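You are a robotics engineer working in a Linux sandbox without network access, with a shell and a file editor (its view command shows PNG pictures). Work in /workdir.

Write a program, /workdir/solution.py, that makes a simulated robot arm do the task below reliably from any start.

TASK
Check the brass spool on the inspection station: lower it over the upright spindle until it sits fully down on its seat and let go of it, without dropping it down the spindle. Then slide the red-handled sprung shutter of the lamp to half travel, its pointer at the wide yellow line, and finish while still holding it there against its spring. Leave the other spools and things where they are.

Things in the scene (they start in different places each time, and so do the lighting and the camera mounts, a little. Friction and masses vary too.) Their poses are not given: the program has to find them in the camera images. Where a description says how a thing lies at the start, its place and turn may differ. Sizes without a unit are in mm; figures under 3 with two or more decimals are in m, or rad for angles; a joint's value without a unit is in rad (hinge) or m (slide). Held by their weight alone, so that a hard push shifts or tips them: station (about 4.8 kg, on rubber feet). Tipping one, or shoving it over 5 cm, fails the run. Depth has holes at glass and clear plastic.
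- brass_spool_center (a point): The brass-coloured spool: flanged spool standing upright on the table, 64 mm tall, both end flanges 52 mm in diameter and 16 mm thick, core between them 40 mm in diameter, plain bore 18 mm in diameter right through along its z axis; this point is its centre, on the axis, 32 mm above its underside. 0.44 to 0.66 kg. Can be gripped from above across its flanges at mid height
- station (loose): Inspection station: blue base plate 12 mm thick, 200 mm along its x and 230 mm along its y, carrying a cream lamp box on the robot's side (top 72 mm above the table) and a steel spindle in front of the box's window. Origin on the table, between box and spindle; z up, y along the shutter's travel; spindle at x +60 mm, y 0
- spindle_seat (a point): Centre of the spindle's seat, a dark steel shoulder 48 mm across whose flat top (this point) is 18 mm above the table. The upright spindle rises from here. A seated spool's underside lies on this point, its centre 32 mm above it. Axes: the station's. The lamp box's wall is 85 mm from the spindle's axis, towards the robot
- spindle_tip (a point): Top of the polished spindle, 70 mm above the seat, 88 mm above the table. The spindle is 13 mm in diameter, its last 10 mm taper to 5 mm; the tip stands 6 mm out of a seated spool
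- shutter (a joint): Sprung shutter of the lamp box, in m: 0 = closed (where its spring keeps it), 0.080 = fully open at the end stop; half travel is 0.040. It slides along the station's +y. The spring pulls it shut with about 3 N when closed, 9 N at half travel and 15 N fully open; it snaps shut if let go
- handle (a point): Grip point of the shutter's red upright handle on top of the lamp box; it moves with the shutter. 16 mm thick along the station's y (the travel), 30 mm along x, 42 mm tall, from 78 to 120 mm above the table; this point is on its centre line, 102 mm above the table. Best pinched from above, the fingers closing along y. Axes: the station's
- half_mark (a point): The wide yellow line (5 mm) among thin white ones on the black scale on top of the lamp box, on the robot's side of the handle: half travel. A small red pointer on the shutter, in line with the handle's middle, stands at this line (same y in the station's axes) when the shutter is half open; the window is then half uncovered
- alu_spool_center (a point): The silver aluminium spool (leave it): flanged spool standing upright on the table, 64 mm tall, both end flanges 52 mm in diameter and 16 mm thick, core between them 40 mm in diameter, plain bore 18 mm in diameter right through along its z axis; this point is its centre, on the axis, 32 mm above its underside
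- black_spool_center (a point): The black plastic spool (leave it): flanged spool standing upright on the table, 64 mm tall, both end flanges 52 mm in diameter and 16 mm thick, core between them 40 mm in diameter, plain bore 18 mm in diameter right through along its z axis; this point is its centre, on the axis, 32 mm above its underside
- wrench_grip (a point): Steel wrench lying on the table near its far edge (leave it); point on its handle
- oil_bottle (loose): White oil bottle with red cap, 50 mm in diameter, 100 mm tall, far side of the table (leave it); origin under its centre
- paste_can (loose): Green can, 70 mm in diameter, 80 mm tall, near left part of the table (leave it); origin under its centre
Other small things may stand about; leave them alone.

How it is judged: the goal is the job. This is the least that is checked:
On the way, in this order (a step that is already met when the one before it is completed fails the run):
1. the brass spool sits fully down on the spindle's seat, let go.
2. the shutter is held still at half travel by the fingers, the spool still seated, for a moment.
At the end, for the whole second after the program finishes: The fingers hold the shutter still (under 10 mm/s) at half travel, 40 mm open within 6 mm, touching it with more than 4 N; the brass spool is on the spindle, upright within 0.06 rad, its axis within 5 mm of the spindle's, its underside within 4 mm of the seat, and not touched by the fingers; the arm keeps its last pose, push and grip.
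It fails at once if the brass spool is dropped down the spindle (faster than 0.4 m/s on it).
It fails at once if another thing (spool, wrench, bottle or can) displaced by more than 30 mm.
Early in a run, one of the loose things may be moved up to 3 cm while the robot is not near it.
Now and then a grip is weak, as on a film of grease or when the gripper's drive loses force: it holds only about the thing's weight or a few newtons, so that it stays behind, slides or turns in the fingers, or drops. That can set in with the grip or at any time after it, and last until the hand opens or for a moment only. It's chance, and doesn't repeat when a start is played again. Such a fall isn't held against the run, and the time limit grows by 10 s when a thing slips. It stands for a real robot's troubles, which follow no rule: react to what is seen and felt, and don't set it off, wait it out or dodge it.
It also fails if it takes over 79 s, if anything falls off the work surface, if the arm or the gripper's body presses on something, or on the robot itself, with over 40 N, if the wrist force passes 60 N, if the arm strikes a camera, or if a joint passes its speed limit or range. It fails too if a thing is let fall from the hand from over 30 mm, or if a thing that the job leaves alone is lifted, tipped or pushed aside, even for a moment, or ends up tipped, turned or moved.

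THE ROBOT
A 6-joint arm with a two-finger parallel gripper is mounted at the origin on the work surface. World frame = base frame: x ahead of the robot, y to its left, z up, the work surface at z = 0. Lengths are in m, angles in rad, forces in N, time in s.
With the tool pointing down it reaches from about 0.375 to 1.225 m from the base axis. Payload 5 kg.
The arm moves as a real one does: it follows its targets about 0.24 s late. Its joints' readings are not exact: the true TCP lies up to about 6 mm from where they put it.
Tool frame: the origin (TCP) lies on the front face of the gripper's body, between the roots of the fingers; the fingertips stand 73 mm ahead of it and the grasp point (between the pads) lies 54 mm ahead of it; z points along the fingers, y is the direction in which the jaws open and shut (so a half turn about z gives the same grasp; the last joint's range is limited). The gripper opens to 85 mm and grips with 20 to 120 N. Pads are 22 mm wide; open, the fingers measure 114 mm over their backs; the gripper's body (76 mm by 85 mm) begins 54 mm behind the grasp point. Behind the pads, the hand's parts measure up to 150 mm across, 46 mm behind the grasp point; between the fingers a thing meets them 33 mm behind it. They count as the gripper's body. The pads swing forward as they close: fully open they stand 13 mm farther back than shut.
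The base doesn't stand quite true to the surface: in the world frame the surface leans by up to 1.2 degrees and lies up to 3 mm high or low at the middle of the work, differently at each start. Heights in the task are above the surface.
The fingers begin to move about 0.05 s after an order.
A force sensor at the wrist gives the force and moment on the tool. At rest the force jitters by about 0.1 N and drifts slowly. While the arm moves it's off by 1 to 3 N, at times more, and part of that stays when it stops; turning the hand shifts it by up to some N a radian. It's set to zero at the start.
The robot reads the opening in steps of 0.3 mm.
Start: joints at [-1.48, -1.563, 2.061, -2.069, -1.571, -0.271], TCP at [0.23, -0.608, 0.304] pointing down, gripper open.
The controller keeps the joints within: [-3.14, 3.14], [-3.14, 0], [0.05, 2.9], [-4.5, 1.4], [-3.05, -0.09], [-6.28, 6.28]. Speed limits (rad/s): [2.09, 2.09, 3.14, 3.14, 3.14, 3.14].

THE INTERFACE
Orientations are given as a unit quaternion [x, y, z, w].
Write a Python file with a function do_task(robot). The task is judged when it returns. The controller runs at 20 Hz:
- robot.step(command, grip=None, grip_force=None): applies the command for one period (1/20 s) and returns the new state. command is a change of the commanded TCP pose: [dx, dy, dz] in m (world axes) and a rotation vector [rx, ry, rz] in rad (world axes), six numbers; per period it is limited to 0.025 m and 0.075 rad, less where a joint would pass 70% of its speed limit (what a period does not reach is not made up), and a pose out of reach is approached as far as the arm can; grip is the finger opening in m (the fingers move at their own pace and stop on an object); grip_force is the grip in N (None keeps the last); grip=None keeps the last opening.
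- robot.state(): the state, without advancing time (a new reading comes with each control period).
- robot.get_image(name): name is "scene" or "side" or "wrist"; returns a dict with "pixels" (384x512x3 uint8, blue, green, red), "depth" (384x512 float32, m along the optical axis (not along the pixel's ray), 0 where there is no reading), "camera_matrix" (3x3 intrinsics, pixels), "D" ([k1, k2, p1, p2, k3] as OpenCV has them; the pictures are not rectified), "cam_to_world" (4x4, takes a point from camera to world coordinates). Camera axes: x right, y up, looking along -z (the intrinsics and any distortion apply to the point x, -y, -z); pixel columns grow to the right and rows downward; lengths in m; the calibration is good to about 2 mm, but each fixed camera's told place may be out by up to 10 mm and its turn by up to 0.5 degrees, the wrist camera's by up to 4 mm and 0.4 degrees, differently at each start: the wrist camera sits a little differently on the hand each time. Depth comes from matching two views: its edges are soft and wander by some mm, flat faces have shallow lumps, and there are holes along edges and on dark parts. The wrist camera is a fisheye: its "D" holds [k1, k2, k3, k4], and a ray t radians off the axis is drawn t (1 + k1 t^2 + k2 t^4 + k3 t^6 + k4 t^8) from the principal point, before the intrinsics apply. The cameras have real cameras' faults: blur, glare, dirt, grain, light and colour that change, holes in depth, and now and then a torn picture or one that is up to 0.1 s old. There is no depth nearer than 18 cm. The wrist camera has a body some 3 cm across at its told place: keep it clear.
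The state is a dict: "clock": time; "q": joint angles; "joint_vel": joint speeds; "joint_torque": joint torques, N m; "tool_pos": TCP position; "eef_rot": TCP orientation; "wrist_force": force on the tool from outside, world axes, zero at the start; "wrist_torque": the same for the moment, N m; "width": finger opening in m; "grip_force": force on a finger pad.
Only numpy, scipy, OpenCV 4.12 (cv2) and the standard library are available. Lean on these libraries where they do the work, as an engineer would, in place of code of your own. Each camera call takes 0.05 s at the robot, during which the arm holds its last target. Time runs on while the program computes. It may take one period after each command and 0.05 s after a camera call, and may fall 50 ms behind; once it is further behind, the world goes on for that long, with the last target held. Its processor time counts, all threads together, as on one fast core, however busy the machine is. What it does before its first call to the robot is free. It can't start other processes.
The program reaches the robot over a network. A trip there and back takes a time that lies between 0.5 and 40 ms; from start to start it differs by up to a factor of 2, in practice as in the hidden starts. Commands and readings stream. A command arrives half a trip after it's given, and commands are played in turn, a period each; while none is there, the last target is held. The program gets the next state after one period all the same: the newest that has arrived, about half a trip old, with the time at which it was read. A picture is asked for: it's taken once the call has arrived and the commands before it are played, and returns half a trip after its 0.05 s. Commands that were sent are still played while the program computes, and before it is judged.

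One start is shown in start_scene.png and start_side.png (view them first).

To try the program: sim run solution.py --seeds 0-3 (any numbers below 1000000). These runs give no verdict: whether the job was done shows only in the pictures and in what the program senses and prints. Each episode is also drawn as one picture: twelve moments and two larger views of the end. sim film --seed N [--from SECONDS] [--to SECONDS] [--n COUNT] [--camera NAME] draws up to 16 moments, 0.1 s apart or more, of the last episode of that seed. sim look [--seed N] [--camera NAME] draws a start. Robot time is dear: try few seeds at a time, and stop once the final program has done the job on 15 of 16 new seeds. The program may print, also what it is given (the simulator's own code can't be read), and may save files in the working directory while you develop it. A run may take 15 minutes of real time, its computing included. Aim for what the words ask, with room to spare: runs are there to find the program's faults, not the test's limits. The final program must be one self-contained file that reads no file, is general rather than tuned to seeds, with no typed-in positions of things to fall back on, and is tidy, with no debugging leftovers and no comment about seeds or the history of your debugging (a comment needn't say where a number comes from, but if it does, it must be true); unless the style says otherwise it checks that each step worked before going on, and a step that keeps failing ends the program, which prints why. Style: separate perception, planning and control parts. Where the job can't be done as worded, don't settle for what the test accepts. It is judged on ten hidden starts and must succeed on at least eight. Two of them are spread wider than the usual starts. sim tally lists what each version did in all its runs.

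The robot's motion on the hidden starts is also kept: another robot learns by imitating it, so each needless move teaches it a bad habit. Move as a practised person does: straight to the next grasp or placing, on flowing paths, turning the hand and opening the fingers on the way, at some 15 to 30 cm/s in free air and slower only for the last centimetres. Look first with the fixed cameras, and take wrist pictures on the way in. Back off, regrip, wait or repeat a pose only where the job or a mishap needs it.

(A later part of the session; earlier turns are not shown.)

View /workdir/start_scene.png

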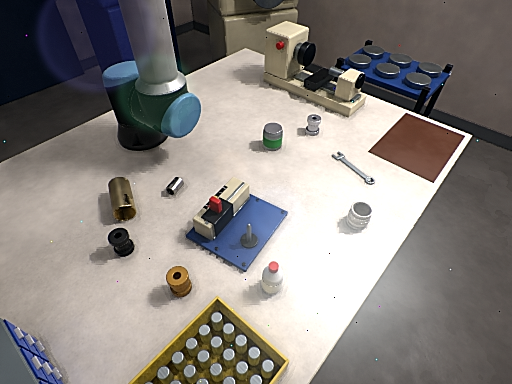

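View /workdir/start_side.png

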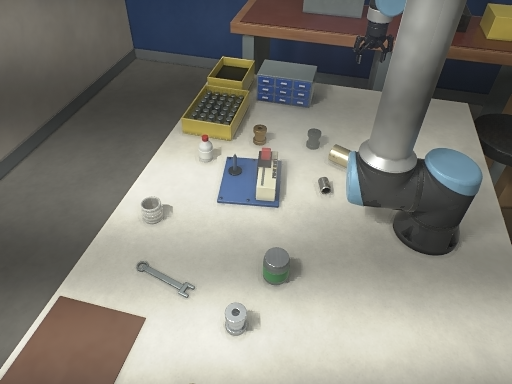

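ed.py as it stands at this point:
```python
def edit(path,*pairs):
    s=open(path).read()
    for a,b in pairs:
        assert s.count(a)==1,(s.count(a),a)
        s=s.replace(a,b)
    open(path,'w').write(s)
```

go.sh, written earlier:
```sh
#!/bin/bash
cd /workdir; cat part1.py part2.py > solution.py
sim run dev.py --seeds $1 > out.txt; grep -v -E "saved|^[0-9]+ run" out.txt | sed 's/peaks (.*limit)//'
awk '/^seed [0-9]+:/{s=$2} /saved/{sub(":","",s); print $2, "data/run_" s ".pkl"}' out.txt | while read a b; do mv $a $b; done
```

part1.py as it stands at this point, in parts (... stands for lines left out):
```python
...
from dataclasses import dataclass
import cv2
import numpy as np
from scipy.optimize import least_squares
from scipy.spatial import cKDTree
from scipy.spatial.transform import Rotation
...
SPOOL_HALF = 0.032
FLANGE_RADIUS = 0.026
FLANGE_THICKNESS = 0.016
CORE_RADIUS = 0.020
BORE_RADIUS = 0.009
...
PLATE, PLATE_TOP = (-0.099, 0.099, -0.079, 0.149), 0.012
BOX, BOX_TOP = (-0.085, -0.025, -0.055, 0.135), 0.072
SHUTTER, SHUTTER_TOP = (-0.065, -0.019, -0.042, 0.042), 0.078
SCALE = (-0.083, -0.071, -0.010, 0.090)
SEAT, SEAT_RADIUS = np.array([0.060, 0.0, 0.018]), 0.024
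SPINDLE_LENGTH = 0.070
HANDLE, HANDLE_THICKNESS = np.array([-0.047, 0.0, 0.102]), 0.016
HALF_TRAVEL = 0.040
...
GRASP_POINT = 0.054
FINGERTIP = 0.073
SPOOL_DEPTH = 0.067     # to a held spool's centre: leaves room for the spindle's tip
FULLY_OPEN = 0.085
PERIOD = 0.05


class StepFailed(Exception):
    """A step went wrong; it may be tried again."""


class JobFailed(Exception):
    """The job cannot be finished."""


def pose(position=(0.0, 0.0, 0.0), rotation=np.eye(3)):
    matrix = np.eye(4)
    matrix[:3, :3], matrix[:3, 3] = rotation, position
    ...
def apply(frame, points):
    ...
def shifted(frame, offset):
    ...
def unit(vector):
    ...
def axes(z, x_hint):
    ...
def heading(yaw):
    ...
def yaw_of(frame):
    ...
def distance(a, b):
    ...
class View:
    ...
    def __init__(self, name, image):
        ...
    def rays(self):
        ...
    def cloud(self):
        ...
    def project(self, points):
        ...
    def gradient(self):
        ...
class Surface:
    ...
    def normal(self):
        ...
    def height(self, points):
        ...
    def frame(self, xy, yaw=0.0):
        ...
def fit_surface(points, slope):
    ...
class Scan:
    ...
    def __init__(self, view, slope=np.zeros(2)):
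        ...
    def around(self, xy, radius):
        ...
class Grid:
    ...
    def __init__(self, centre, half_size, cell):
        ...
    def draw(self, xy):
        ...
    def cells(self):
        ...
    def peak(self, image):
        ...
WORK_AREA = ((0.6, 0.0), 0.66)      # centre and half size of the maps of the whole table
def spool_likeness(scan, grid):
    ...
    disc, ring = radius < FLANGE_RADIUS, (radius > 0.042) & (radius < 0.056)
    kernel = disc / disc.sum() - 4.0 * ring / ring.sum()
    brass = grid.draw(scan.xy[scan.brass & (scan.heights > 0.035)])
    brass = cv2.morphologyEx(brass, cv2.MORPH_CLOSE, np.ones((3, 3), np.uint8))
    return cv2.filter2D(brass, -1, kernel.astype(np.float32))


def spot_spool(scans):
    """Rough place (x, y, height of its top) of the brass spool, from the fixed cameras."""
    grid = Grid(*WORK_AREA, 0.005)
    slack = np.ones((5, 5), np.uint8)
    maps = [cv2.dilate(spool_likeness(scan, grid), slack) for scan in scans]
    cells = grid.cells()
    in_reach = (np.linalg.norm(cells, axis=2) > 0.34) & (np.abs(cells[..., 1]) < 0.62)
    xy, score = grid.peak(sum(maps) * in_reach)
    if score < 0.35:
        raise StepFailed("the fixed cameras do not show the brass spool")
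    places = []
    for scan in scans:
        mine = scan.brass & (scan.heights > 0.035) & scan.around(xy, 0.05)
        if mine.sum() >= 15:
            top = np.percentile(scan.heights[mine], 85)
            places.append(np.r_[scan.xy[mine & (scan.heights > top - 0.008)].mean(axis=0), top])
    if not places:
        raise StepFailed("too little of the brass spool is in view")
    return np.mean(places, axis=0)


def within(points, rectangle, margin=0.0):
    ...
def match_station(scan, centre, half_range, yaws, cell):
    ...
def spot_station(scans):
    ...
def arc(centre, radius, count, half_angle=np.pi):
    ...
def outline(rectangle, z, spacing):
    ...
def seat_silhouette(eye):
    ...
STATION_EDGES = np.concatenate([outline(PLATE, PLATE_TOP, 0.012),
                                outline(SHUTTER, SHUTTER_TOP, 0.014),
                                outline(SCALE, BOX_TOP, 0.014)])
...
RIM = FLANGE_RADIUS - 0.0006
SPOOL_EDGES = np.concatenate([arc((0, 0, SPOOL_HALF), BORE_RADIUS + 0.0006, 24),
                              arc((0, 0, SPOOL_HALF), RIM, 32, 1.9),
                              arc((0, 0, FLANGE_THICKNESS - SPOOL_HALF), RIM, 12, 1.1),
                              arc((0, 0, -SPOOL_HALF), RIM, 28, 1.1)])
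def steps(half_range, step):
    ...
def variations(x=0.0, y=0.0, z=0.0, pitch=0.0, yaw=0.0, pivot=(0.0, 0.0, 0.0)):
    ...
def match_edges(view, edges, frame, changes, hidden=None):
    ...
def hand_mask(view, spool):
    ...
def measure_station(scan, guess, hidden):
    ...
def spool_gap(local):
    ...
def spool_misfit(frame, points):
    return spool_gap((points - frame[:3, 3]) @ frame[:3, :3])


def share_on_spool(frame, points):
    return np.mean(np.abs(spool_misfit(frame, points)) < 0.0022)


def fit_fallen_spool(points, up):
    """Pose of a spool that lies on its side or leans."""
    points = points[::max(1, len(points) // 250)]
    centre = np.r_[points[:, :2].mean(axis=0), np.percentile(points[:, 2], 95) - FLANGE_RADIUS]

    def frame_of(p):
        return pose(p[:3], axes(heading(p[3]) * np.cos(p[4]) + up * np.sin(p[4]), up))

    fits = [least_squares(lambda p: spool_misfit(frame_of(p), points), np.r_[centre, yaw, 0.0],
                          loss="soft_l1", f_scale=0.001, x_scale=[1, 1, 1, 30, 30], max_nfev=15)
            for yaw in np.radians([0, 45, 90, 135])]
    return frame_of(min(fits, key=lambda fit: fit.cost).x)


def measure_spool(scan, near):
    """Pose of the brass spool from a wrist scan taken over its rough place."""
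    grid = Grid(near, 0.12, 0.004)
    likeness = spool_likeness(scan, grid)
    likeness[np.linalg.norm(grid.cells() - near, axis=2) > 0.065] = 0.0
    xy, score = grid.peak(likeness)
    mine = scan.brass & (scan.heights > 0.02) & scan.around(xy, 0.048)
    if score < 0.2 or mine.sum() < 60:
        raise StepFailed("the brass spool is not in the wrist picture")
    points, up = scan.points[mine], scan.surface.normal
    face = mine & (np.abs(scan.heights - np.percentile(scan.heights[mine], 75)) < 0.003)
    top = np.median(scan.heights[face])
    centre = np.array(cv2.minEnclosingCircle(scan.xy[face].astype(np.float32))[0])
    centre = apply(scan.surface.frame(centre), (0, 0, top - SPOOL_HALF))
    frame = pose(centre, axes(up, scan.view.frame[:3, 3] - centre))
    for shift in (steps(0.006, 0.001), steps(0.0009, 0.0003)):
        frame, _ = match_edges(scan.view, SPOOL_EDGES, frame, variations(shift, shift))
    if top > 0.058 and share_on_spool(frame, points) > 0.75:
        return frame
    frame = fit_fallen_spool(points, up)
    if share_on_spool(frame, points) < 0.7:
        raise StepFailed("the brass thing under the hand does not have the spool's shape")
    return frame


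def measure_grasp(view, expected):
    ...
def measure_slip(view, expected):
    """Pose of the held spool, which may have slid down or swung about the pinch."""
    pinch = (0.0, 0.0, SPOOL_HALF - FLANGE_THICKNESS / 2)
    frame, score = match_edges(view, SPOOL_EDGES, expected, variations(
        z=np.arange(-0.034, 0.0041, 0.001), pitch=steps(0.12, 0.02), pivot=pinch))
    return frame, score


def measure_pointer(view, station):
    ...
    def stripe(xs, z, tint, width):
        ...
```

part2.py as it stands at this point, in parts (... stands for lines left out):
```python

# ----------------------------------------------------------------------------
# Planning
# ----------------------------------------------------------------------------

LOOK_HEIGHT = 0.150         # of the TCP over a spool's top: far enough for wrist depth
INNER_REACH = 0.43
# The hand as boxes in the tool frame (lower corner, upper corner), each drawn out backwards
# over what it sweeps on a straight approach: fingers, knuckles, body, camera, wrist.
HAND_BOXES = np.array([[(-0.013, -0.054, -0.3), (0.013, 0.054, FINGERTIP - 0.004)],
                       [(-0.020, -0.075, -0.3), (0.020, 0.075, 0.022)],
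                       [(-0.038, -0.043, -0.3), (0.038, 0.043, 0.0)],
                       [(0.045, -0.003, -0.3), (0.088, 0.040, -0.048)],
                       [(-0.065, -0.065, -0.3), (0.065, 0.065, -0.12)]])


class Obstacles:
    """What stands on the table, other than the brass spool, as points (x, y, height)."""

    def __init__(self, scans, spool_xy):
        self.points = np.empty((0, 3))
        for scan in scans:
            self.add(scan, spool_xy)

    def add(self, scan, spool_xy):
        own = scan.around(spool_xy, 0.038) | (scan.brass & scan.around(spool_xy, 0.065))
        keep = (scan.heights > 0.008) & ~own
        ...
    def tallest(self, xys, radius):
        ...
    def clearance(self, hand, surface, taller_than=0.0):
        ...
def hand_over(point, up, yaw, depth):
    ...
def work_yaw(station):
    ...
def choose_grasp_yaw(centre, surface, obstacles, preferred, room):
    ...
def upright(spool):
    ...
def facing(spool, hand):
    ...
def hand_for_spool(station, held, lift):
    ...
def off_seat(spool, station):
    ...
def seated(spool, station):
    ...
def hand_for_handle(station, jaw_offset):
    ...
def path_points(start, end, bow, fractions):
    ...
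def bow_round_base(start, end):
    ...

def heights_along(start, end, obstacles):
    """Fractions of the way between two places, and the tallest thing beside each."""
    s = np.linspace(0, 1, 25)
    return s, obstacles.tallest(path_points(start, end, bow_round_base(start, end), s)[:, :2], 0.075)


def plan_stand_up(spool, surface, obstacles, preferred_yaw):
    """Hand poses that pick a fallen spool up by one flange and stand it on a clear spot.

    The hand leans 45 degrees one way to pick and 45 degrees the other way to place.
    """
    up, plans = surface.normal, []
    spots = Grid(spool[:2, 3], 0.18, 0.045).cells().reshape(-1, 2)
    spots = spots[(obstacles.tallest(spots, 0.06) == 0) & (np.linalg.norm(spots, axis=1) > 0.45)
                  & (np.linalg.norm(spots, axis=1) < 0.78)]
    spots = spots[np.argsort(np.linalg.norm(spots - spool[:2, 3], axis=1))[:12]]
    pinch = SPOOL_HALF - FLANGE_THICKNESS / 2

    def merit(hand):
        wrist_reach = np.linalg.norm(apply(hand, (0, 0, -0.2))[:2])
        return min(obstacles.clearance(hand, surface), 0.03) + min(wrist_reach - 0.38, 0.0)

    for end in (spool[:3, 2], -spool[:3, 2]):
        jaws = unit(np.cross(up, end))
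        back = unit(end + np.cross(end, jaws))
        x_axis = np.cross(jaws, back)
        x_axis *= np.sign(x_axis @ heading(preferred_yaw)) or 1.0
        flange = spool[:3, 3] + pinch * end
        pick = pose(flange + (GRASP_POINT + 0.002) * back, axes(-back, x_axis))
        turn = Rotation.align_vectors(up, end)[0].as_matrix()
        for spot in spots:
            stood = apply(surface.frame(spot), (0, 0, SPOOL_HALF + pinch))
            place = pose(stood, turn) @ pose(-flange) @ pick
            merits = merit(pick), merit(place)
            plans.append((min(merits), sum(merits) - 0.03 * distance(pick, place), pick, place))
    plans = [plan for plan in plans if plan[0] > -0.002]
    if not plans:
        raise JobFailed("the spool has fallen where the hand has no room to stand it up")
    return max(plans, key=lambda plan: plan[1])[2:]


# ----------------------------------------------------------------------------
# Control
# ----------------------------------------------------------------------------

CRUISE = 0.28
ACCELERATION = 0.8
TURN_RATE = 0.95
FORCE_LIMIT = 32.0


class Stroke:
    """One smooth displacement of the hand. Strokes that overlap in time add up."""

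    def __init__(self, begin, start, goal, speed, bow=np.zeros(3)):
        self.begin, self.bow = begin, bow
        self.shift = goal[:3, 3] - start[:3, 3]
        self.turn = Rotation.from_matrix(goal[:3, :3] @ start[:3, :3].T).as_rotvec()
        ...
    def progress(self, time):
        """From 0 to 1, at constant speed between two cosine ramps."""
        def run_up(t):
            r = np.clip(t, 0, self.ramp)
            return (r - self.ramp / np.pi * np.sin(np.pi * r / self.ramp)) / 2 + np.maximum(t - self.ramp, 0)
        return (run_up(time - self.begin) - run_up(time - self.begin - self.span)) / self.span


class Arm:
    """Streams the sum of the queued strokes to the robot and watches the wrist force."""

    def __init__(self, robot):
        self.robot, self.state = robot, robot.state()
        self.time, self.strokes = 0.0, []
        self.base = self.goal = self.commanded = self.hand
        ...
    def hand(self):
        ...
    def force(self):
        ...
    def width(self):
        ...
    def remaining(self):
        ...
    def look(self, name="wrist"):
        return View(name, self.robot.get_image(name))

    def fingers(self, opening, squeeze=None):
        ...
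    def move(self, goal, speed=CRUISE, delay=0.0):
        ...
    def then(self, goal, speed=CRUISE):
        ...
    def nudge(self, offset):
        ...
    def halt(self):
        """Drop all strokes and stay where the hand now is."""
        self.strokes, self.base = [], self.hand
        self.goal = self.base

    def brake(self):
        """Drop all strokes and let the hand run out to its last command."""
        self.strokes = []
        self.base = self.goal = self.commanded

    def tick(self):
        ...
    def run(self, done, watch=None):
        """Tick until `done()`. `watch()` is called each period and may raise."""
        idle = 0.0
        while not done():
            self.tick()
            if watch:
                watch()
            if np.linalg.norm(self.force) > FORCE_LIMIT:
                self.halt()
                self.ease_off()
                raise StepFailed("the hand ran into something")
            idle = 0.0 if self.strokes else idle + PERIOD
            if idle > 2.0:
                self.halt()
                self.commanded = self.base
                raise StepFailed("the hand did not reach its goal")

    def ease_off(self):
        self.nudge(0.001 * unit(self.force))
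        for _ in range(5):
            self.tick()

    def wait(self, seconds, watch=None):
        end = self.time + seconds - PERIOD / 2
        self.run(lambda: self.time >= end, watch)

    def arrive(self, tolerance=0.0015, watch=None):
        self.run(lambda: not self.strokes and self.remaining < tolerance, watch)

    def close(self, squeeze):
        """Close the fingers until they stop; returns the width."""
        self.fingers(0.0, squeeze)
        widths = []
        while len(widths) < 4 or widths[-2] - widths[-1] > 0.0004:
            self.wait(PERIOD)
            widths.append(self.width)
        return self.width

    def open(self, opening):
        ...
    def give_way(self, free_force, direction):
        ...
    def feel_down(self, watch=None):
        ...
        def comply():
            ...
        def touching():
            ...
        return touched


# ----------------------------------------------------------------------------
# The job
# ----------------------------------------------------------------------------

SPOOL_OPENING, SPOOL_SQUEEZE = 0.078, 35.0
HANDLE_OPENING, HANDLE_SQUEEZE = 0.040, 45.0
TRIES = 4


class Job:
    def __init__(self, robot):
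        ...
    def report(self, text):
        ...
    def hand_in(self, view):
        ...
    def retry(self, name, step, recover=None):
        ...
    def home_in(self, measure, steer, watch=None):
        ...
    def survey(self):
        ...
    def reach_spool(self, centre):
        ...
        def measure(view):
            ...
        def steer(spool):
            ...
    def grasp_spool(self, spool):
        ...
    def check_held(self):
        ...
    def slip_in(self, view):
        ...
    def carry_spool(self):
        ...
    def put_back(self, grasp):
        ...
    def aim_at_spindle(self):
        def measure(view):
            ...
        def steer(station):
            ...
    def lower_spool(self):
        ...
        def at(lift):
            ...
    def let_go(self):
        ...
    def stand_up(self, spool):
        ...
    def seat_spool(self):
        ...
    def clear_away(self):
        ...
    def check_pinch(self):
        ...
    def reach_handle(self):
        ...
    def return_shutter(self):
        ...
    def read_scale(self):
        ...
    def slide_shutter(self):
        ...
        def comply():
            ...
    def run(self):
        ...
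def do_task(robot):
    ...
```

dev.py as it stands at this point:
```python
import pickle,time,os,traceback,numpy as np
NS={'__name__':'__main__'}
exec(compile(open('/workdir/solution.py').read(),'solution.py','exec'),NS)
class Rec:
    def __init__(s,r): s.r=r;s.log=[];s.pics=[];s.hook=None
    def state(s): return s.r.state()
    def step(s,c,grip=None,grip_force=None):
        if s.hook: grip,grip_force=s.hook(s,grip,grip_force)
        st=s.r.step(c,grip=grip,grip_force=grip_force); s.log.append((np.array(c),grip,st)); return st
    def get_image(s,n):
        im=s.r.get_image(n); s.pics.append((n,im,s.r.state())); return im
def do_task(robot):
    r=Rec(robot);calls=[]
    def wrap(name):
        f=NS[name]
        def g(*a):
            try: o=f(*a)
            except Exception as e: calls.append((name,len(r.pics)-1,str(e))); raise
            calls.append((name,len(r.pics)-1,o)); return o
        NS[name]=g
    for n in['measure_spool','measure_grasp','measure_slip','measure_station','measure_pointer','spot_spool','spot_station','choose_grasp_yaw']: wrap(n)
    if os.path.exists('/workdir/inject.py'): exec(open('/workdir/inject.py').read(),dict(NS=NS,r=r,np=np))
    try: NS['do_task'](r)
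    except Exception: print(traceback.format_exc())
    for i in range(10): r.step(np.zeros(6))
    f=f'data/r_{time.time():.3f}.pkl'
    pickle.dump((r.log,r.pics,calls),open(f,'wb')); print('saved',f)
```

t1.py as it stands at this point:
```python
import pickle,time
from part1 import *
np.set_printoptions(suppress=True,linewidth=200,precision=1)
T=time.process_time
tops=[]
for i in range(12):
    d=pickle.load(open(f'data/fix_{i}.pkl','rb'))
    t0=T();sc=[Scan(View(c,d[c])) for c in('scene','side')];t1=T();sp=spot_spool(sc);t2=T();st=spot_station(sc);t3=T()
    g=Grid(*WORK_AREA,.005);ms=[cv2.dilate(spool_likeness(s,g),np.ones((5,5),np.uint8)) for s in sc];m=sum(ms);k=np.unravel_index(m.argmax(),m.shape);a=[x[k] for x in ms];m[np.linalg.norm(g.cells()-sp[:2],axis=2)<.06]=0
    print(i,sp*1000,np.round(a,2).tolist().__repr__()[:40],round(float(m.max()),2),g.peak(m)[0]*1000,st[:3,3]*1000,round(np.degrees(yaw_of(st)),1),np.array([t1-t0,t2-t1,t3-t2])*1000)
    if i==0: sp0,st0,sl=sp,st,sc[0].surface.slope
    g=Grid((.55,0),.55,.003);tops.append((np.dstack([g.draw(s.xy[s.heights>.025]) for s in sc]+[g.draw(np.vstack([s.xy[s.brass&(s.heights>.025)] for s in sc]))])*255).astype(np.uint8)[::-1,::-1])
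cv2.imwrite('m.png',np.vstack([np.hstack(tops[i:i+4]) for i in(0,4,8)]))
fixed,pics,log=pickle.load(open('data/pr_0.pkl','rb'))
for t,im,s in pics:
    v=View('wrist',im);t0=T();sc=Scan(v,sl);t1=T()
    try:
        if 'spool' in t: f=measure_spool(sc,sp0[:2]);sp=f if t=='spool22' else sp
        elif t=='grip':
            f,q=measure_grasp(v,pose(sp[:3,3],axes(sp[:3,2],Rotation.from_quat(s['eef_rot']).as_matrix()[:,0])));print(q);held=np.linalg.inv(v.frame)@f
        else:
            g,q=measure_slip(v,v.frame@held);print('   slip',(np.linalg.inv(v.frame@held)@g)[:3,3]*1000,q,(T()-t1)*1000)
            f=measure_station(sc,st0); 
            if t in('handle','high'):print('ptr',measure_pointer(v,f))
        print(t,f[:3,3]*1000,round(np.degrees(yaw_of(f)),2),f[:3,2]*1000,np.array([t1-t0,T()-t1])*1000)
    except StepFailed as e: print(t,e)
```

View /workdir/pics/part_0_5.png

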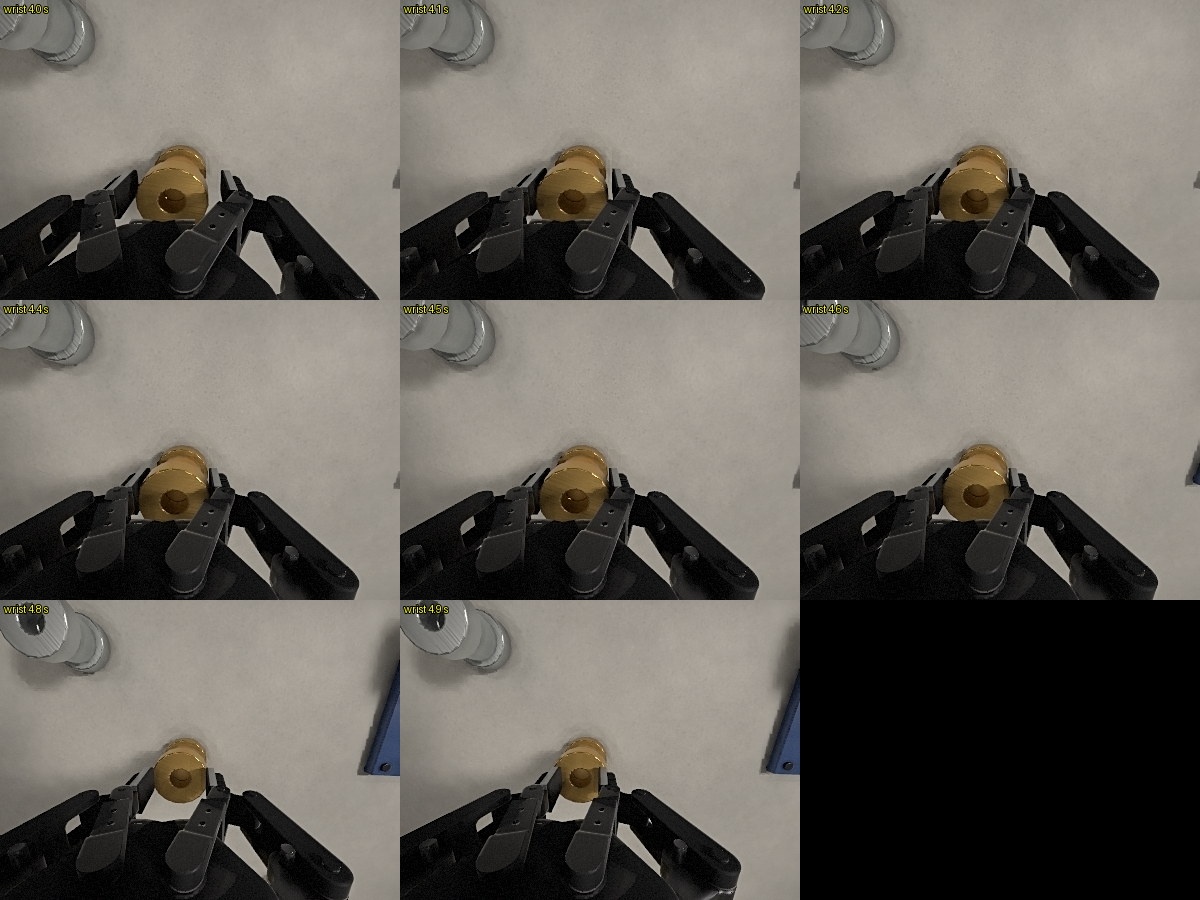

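```bash
cd /workdir; python3 - <<'E'
from ed import edit
edit('part1.py',
('''class JobFailed(''','''class GripFailed(Exception):
    """The spool is no longer in the hand. `place` is where it was left, if that is known."""

    def __init__(self, message, place=None):
        super().__init__(message)
        self.place = place


class JobFailed('''),
('''def spot_spool(scans):''','''def bulky_things(scan, grid):
    """Map of the things that are far longer than a spool."""
    tall = cv2.dilate(grid.draw(scan.xy[scan.heights > 0.04]), np.ones((2, 2), np.uint8))
    _, labels, stats, _ = cv2.connectedComponentsWithStats(tall.astype(np.uint8))
    length = stats[:, [cv2.CC_STAT_WIDTH, cv2.CC_STAT_HEIGHT]].max(axis=1) * grid.cell
    return ((labels > 0) & (length[labels] > 0.1)).astype(np.float32)


def spot_spool(scans):'''),
("""    cells = grid.cells()
    in_reach""","""    bulky = np.max([bulky_things(scan, grid) for scan in scans], axis=0)
    bulky = cv2.dilate(bulky, np.ones((9, 9), np.uint8))
    cells = grid.cells()
    in_reach"""),
("grid.peak(sum(maps) * in_reach)\n    if score < 0.35","grid.peak(sum(maps) * (1 - 0.6 * bulky) * in_reach)\n    if score < 0.2"),
("z=np.arange(-0.034, 0.0041, 0.001)","z=np.arange(-0.034, 0.0161, 0.001)"),
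("""    frame, score = match_edges(view, SPOOL_EDGES, expected, variations(""","""    return match_edges(view, SPOOL_EDGES, expected, variations("""),
("pivot=pinch))\n    return frame, score\n","pivot=pinch))\n"),
)
s=open('part1.py').read()
a=s.index("def fit_fallen_spool");b=s.index("def measure_spool")
s=s[:a]+'''def fit_fallen_spool(points, up):
    """Pose of a spool that lies on its side or leans."""
    points = points[::max(1, len(points) // 250)]
    summit = np.r_[points[:, :2].mean(axis=0), np.percentile(points[:, 2], 95)]
    starts = [pose(summit - FLANGE_RADIUS * up, axes(heading(yaw), up))
              for yaw in np.radians([0, 45, 90, 135])]
    starts.append(pose(summit - SPOOL_HALF * up, axes(up, heading(0.0))))

    def varied(start, p):
        return start @ pose(p[:3], cv2.Rodrigues(np.r_[p[3:], 0.0])[0])

    fits = [(least_squares(lambda p: spool_misfit(varied(start, p), points), np.zeros(5),
                           loss="soft_l1", f_scale=0.001, x_scale=[0.01, 0.01, 0.01, 0.3, 0.3],
                           max_nfev=15), start) for start in starts]
    best, start = min(fits, key=lambda entry: entry[0].cost)
    frame = varied(start, best.x)
    return frame if frame[2, 2] >= 0 else frame @ np.diag([1.0, -1, -1, 1])


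'''+s[b:]
open('part1.py','w').write(s)

edit('part2.py',
('''    def __init__(self, scans, spool_xy):
        self.points = np.empty((0, 3))
''','''    def __init__(self, scans, station, spool_xy):
        spindle = apply(station, SEAT)[:2]          # too thin and shiny to count on seeing
        self.points = np.array([[*spindle, z] for z in SEAT[2] + np.linspace(0, SPINDLE_LENGTH, 8)])
        self.points = self.points[np.linalg.norm(self.points[:, :2] - spool_xy, axis=1) > 0.03]
'''),
('''        return View(name, self.robot.get_image(name))''','''        view = View(name, self.robot.get_image(name))
        self.state = self.robot.state()
        return view'''),
('''        """Drop all strokes and stay where the hand now is."""
        self.strokes, self.base = [], self.hand
        self.goal = self.base

    def brake(self):
        """Drop all strokes and let the hand run out to its last command."""
        self.strokes = []
        self.base = self.goal = self.commanded
''','''        """Stop at a contact: drop all strokes and take the load off."""
        self.strokes, self.base = [], self.hand
        self.goal = self.base
        for _ in range(10):
            if np.linalg.norm(self.force) < 0.6 * FORCE_LIMIT:
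                break
            self.nudge(0.0002 * unit(self.force))
            self.tick()

    def brake(self):
        """Stop in free air: the hand runs out to its last command, but goes no lower."""
        self.strokes = []
        drop = max(0.0, self.hand[2, 3] - self.commanded[2, 3])
        self.base = self.goal = shifted(self.commanded, (0, 0, 1.3 * drop))
'''),
('''            self.tick()
            if watch:
                watch()
            if np.linalg.norm(self.force) > FORCE_LIMIT:
                self.halt()
                self.ease_off()
                raise StepFailed("the hand ran into something")
''','''            if np.linalg.norm(self.force) > FORCE_LIMIT:
                self.halt()
                raise StepFailed("the hand ran into something")
            self.tick()
            if watch:
                watch()
'''),
('''    def ease_off(self):
        self.nudge(0.001 * unit(self.force))
        for _ in range(5):
            self.tick()

''',''),
("widths[-2] - widths[-1] > 0.0004","widths[-3] - widths[-1] > 0.0007"),
("""    def close(self, squeeze):""",'''    def approach(self, gap, watch=None):
        """Run until the hand is slowing down within `gap` of its goal."""
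        self.run(lambda: self.remaining < gap and all(s.end < self.time + 0.2 for s in self.strokes),
                 watch)

    def close(self, squeeze):'''),
)
s=open('part2.py').read()
a=s.index("SPOOL_OPENING, SPOOL_SQUEEZE =")
s=s[:a]+'''# The light grip on the spool holds several times its weight, yet lets it slide back
# in the fingers before a contact can overload the wrist.
SPOOL_OPENING, SPOOL_SQUEEZE = 0.078, 20.0
FALLEN_SPOOL_SQUEEZE = 110.0
HANDLE_OPENING, HANDLE_SQUEEZE = 0.040, 45.0
TRIES = 4


class Job:
    def __init__(self, robot):
        self.arm = Arm(robot)
        view = self.arm.look()
        self.camera_mount = np.linalg.inv(self.arm.hand) @ view.frame
        self.surface = self.station = self.obstacles = None
        self.held = None            # the spool's pose in the tool frame
        self.jaw_offset = 0.0       # where the wrist camera sees the jaws' middle, along tool y

    def run(self):
        self.seat_spool()
        self.report("the spool is seated")
        self.reach_handle()
        past = self.retry("sliding the shutter", self.slide_shutter, self.return_shutter)
        self.report(f"holding the shutter, its pointer {1000 * past:+.1f} mm from the yellow line")

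    def report(self, text):
        print(f"{self.arm.state['clock']:5.1f} s  {text}")

    def retry(self, name, step, recover=None):
        for attempt in range(1, TRIES + 1):
            try:
                if attempt > 1 and recover:
                    recover()
                return step()
            except StepFailed as error:
                self.report(f"{name}, try {attempt}: {error}")
        raise JobFailed(f"{name} failed {TRIES} times")

    def hand_in(self, view):
        """The hand's pose when a wrist picture was taken."""
        return view.frame @ np.linalg.inv(self.camera_mount)

    def home_in(self, measure, steer, watch=None):
        """Steer by wrist pictures on the way in, until two agree: any one may be old or torn."""
        earlier, trouble = [], StepFailed("the wrist pictures do not agree")
        for _ in range(7):
            try:
                found = measure(self.arm.look())
            except StepFailed as error:
                trouble = error
            else:
                steer(found)
                if any(distance(found, other) < 0.002 for other in earlier):
                    return found
                earlier.append(found)
            self.arm.wait(0.15, watch)
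        raise trouble

    # Finding and picking the spool

    def seat_spool(self):
        """Bring the spool onto its seat, starting over from wherever a mishap leaves it."""
        place = None
        for attempt in range(1, TRIES + 2):
            try:
                if place is None:
                    if attempt > 1:
                        self.clear_away()
                    place = self.survey()
                spool = self.reach_spool(place)
                if not upright(spool):
                    self.report("the spool lies on its side")
                    spool = self.reach_spool(self.stand_up(spool))
                if not upright(spool):
                    raise StepFailed("the spool did not stay standing")
                if not seated(spool, self.station):
                    self.grasp_spool(spool)
                    self.retry("placing the spool", self.place_spool, self.arm.brake)
                    self.let_go()
                return
            except (StepFailed, GripFailed) as error:
                self.report(f"seating the spool, try {attempt}: {error}")
                place = error.place if isinstance(error, GripFailed) else None
        raise JobFailed(f"seating the spool failed {attempt} times")

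    def survey(self):
        """Find the station, the spool and the other things with the fixed cameras."""
        scans = [Scan(self.arm.look(name)) for name in ("scene", "side")]
        self.surface = Surface(np.mean([scan.surface.slope for scan in scans], axis=0),
                               np.mean([scan.surface.level for scan in scans]))
        if self.station is None:
            self.station = spot_station(scans)
        x, y, top = spot_spool(scans)
        self.obstacles = Obstacles(scans, self.station, (x, y))
        return apply(self.surface.frame(np.array([x, y])), (0, 0, top - SPOOL_HALF))

    def reach_spool(self, centre):
        """Fly to above the spool's rough place and measure its pose on the way in."""
        arm = self.arm
        yaw = choose_grasp_yaw(centre, self.surface, self.obstacles, work_yaw(self.station), 0.03)
        depth = SPOOL_HALF + LOOK_HEIGHT
        arm.fingers(SPOOL_OPENING)
        arm.move(hand_over(centre, self.surface.normal, yaw, depth))
        arm.approach(0.035)
        scan = None

        def measure(view):
            nonlocal scan
            scan = Scan(view, self.surface.slope)
            return measure_spool(scan, centre[:2])

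        def steer(spool):
            self.surface = scan.surface
            arm.move(hand_over(spool[:3, 3], self.surface.normal, yaw, depth - 0.022))

        spool = self.home_in(measure, steer)
        self.obstacles.add(scan, spool[:2, 3])
        return spool

    def grasp_spool(self, spool):
        """Come down on the upright spool, grip its top flange and see how it sits."""
        arm, up = self.arm, spool[:3, 2]
        yaw = choose_grasp_yaw(spool[:3, 3], self.surface, self.obstacles, yaw_of(arm.goal), 0.012)
        grasp = hand_over(spool[:3, 3], up, yaw, SPOOL_DEPTH)
        if Rotation.from_matrix(grasp[:3, :3].T @ arm.goal[:3, :3]).magnitude() > 0.06:
            arm.move(shifted(grasp, 0.075 * up))
            arm.then(grasp, 0.15)
        else:
            arm.move(grasp, 0.18)
        arm.arrive(0.005)
        if abs(arm.close(SPOOL_SQUEEZE) - 2 * FLANGE_RADIUS) > 0.004:
            raise StepFailed("the fingers did not close on the spool's flange")
        for _ in range(3):
            view = arm.look()
            found, score = measure_grasp(view, facing(spool, grasp))
            if score > 0.3:
                self.held = np.linalg.inv(self.hand_in(view)) @ found
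                self.jaw_offset = self.held[1, 3]
                return
        raise StepFailed("the spool is not clear in the wrist picture")

    def check_held(self, place=None):
        if self.arm.width < 2 * FLANGE_RADIUS - 0.005:
            self.arm.brake()
            self.arm.fingers(SPOOL_OPENING)
            raise GripFailed("the spool slipped out of the fingers", place)

    def slip_in(self, view):
        """Update how the spool sits in the fingers; returns how far its underside has moved."""
        hand = self.hand_in(view)
        found, score = measure_slip(view, hand @ self.held)
        held, underside = np.linalg.inv(hand) @ found, (0, 0, -SPOOL_HALF)
        moved = np.linalg.norm(apply(held, underside) - apply(self.held, underside))
        if score < 0.35 or moved < 0.002:
            return 0.0
        self.held = held
        self.report(f"the spool has slid {1000 * moved:.0f} mm in the fingers")
        return moved

    # Placing the spool

    def place_spool(self):
        self.carry_spool()
        self.aim_at_spindle()
        self.lower_spool()

    def carry_spool(self):
        """Lift the spool over whatever is in the way and bring it above the spindle."""
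        arm, up = self.arm, self.surface.normal
        start, rest = arm.goal, arm.goal @ self.held
        underside = self.surface.height(apply(rest, (0, 0, -SPOOL_HALF)))
        hover = hand_for_spool(self.station, self.held, HOVER)
        cruise, delay = plan_carry(start, hover, underside, self.obstacles)
        arm.move(shifted(start, (cruise - underside) * up), LIFT_SPEED)
        arm.move(shifted(hover, (cruise - SEAT[2] - HOVER) * up), delay=delay)
        if off_seat(rest, self.station)[0] > 0.02:
            self.check_lift_off(start, rest)
        arm.approach(0.04, self.check_held)

    def check_lift_off(self, start, rest):
        """Make sure that the spool comes along; if it lags, set it back for a new grip."""
        arm, up = self.arm, self.surface.normal

        def watch():
            self.check_held(rest[:3, 3])

        arm.run(lambda: distance(arm.hand, start) > 0.014, watch)
        if self.slip_in(arm.look()) < 0.004:
            return
        arm.brake()
        arm.wait(0.3, watch)
        self.slip_in(arm.look())
        self.set_down(rest @ np.linalg.inv(self.held), up, watch)
        raise GripFailed("the spool slid at lift-off and was set back", rest[:3, 3])

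    def set_down(self, hand, up, watch):
        """Lower the held spool until it stands, the hand being near `hand`, and let go."""
        arm = self.arm
        arm.then(shifted(hand, 0.007 * up), 0.1)
        arm.then(shifted(hand, -0.012 * up), 0.01)
        arm.feel_down(watch)
        arm.open(SPOOL_OPENING)

    def aim_at_spindle(self):
        def measure(view):
            self.slip_in(view)
            hidden = hand_mask(view, self.hand_in(view) @ self.held)
            return measure_station(Scan(view, self.surface.slope), self.station, hidden)

        def steer(station):
            self.station = station
            self.arm.move(hand_for_spool(station, self.held, SPINDLE_LENGTH + 0.012))

        self.home_in(measure, steer, self.check_held)

    def lower_spool(self):
        """Thread the spool on the spindle and lower it until it rests on the seat."""
        arm, threaded = self.arm, SPINDLE_LENGTH - 0.010

        def at(lift):
            return hand_for_spool(self.station, self.held, lift)

        arm.run(lambda: np.linalg.norm((arm.hand - arm.goal)[:2, 3]) < 0.004, self.check_held)
        arm.move(at(threaded), 0.04)
        for speed in (0.10, 0.03, 0.015):
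            arm.then(at(0.004), speed)
            arm.then(at(-0.005), 0.009)
            if arm.feel_down(self.check_held) and seated(arm.hand @ self.held, self.station):
                return
            arm.wait(0.2, self.check_held)
            self.slip_in(arm.look())
            above = off_seat(arm.hand @ self.held, self.station)[1]
            if above < 0.002:
                return
            if above > threaded:
                break
        raise StepFailed(f"the spool stopped {1000 * above:.0f} mm above the seat")

    def let_go(self):
        arm = self.arm
        spool = arm.hand @ self.held
        arm.open(SPOOL_OPENING)
        for _ in range(3):
            found, score = measure_grasp(arm.look(), spool)
            if score > 0.3 and seated(found, self.station):
                return
        raise StepFailed("the spool is not seen on its seat")

    # Mishaps with the spool

    def clear_away(self):
        """Free the hand and raise it out of the fixed cameras' way."""
        arm = self.arm
        arm.brake()
        arm.open(SPOOL_OPENING)
        arm.move(shifted(arm.goal, (0, 0, max(0.0, 0.27 - arm.goal[2, 3]))))
        arm.arrive(0.008)

    def stand_up(self, spool):
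        """Stand a fallen spool on a clear spot; returns its centre there."""
        arm, up = self.arm, self.surface.normal
        pick, place = plan_stand_up(spool, self.surface, self.obstacles, work_yaw(self.station))
        behind = pose((0, 0, -0.06))
        arm.move(shifted(pick @ behind, 0.05 * up))
        arm.then(pick @ behind, 0.15)
        arm.then(pick, 0.08)
        arm.arrive(0.003)
        if abs(arm.close(FALLEN_SPOOL_SQUEEZE) - 2 * FLANGE_RADIUS) > 0.005:
            raise StepFailed("the fingers did not close on the fallen spool")
        lift = heights_along(pick[:3, 3], place[:3, 3], self.obstacles)[1].max() + 0.025
        try:
            arm.move(shifted(pick, (lift + 0.03) * up), 0.15)
            arm.then(shifted(place, lift * up))
            arm.approach(0.02, self.check_held)
        except StepFailed as error:
            raise JobFailed(f"{error} while standing the spool up") from error
        self.set_down(place, up, self.check_held)
        arm.move(arm.goal @ behind, 0.15)
        arm.run(lambda: not arm.strokes)
        return (place @ np.linalg.inv(pick) @ spool)[:3, 3]

    # The shutter

    def reach_handle(self):
        """Rise off the spool and draw the open fingers in on either side of the handle."""
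        arm = self.arm
        pinch = hand_for_handle(self.station, self.jaw_offset)
        rise = pinch[2, 3] - arm.goal[2, 3]
        if rise > 0:
            arm.move(shifted(arm.goal, (0, 0, rise)), 0.2)
        arm.then(pinch, 0.2)
        arm.run(lambda: arm.remaining < 0.06)
        arm.fingers(HANDLE_OPENING)

    def check_pinch(self):
        if abs(self.arm.width - HANDLE_THICKNESS) > 0.004:
            raise StepFailed("the handle is not held between the fingers")

    def read_scale(self):
        return self.retry("reading the scale", lambda: measure_pointer(self.arm.look(), self.station))

    def slide_shutter(self):
        """Pinch the handle and slide it until the pointer stands at the yellow line."""
        arm, travel = self.arm, self.station[:3, 1]
        arm.arrive(0.004)
        free_force = arm.force.copy()
        arm.close(HANDLE_SQUEEZE)
        self.check_pinch()

        def comply():
            self.check_pinch()
            arm.give_way(free_force, travel)

        past = np.clip(self.read_scale(), -HALF_TRAVEL - 0.001, -HALF_TRAVEL + 0.006)
        for _ in range(TRIES):
            arm.move(shifted(arm.goal, -past * travel), 0.09)
            arm.arrive(0.003, comply)
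            arm.wait(0.3, comply)
            past = self.read_scale()
            if abs(past) < 0.0015:
                arm.wait(0.4, self.check_pinch)
                return past
            past = np.clip(past, -0.012, 0.012)
        raise StepFailed("the pointer does not settle at the yellow line")

    def return_shutter(self):
        """Ease the shutter shut and open the fingers for a new pinch."""
        arm = self.arm
        arm.brake()
        arm.move(hand_for_handle(self.station, self.jaw_offset), 0.09)
        arm.arrive(0.004)
        opening = min(max(HANDLE_OPENING, arm.width + 0.015), FULLY_OPEN)
        arm.fingers(opening)
        arm.run(lambda: arm.width > opening - 0.002)


def do_task(robot):
    try:
        Job(robot).run()
    except (JobFailed, StepFailed) as error:
        print(f"Stopped: {error}")
'''
# move Stroke and speeds into planning
a=s.index("class Stroke:");b=s.index("class Arm:")
stroke=s[a:b];s=s[:a]+s[b:]
s=s.replace("CRUISE = 0.28\nACCELERATION = 0.8\nTURN_RATE = 0.95\n","")
s=s.replace("INNER_REACH = 0.43\n","HOVER = SPINDLE_LENGTH + 0.022      # of the spool over the seat, on arriving\nINNER_REACH = 0.43\nCRUISE, LIFT_SPEED = 0.28, 0.22\nACCELERATION = 0.8\nTURN_RATE = 0.95\n")
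s=s.replace("def plan_stand_up(",stroke+'''def plan_carry(start, hover, underside, obstacles):
    """Height at which the spool's underside travels, and how long the lift leads the traverse."""
    fractions, tallest = heights_along(start[:3, 3], hover[:3, 3], obstacles)
    cruise = max(tallest.max() + 0.02, SEAT[2] + HOVER, underside)
    lift = Stroke(0.0, start, shifted(start, (0, 0, cruise - underside)), LIFT_SPEED)
    traverse = Stroke(0.0, pose(np.r_[start[:2, 3], hover[2, 3]], start[:3, :3]), hover, CRUISE)
    times = np.arange(0.0, lift.end + PERIOD, PERIOD)
    heights = underside + (cruise - underside) * lift.progress(times)
    for delay in np.arange(0.25, lift.end, PERIOD):
        along = traverse.progress(times - delay)
        if np.all((along < 0.01) | (heights > np.interp(along, fractions, tallest) + 0.015)):
            return cruise, delay
    return cruise, lift.end


def plan_stand_up(''')
open('part2.py','w').write(s)

edit('dev.py',
("s.log.append((np.array(c),grip,st)); return st","s.log.append((np.array(c),grip,st))\n        if np.linalg.norm(st['wrist_force'])>25 or s.verbose: print(round(st['clock'],2),(st['tool_pos']*1000).round(1),st['wrist_force'].round(1),st['width'])\n        return st"),
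("s.hook=None","s.hook=None;s.verbose=False"))
E
cat > t3.py <<'E'
import pickle
from part1 import *
np.set_printoptions(suppress=True,linewidth=200,precision=2)
for i in range(12):
    d=pickle.load(open(f'data/fix_{i}.pkl','rb'))
    sc=[Scan(View(c,d[c])) for c in('scene','side')];sp=spot_spool(sc)
    g=Grid(*WORK_AREA,.005);ms=[cv2.dilate(spool_likeness(s,g),np.ones((5,5),np.uint8)) for s in sc]
    b=cv2.dilate(np.max([bulky_things(s,g) for s in sc],0),np.ones((9,9),np.uint8));c=g.cells()
    m=sum(ms)*(1-.6*b)*((np.linalg.norm(c,axis=2)>.34)&(abs(c[...,1])<.62));t=m.max();m[np.linalg.norm(c-sp[:2],axis=2)<.06]=0
    print(i,sp,round(float(t),2),round(float(m.max()),2),g.peak(m)[0])
E
python3 t3.py; ./go.sh 5-5;./go.sh 7-11
```

```text
0 [ 0.6  -0.2   0.07] 1.45 0.15 [ 0.27 -0.27]
1 [ 0.53 -0.41  0.07] 1.44 0.14 [ 0.7  -0.31]
2 [ 0.58 -0.3   0.06] 1.57 0.2 [0.59 0.03]
3 [0.51 0.34 0.06] 1.49 0.3 [0.8  0.15]
4 [ 0.55 -0.3   0.06] 1.74 0.35 [ 0.26 -0.26]
5 [ 0.54 -0.22  0.06] 1.57 0.13 [ 0.89 -0.35]
6 [ 0.62 -0.21  0.07] 1.61 0.24 [ 0.46 -0.33]
7 [0.4  0.36 0.06] 1.46 0.18 [ 0.24 -0.24]
8 [ 0.58 -0.27  0.06] 1.58 0.14 [ 0.27 -0.26]
9 [ 0.38 -0.38  0.06] 1.53 0.1 [ 0.26 -0.27]
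10 [ 0.52 -0.37  0.06] 1.54 0.15 [ 0.9  -0.35]
11 [0.41 0.41 0.06] 1.46 0.13 [ 0.22 -0.26]
seed 5: ran (13.44 s, 0.19 s of it while the program computed)
  : {'wrist_N': 14.57, 'joint_speed': 0.43}
  printed:
      8.4 s  the spool is seated
     11.6 s  holding the shutter, its pointer -0.5 mm from the yellow line
seed 5 drawn, picture: /workdir/pics/film_24_5.png
seed 7: ran (15.94 s, 0.14 s of it while the program computed)
  : {'wrist_N': 12.84, 'joint_speed': 0.41}
  printed:
     10.9 s  the spool is seated
     14.1 s  holding the shutter, its pointer -0.4 mm from the yellow line
seed 8: ran (13.56 s, 0.26 s of it while the program computed)
  : {'wrist_N': 14.82, 'joint_speed': 0.44}
  printed:
      8.6 s  the spool is seated
     11.8 s  holding the shutter, its pointer -0.2 mm from the yellow line
seed 9: ran (13.85 s, 0.21 s of it while the program computed)
  : {'wrist_N': 16.47, 'joint_speed': 0.38}
  printed:
      8.8 s  the spool is seated
     12.1 s  holding the shutter, its pointer -0.7 mm from the yellow line
seed 10: ran (14.1 s, 0.21 s of it while the program computed)
  : {'wrist_N': 12.13, 'joint_speed': 0.39}
  printed:
      9.1 s  the spool is seated
     12.3 s  holding the shutter, its pointer -0.2 mm from the yellow line
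seed 11: ran (18.54 s, 0.13 s of it while the program computed)
  : {'wrist_N': 13.67, 'joint_speed': 0.36}
  printed:
      6.4 s  the spool has slid 17 mm in the fingers
      6.5 s  seating the spool, try 1: the spool slipped out of the fingers
     13.5 s  the spool is seated
     16.7 s  holding the shutter, its pointer -0.1 mm from the yellow line
seed 7 drawn, picture: /workdir/pics/film_29_7.png
seed 8 drawn, picture: /workdir/pics/film_29_8.png
seed 9 drawn, picture: /workdir/pics/film_29_9.png
seed 10 drawn, picture: /workdir/pics/film_29_10.png
seed 11 drawn, picture: /workdir/pics/film_29_11.png
```

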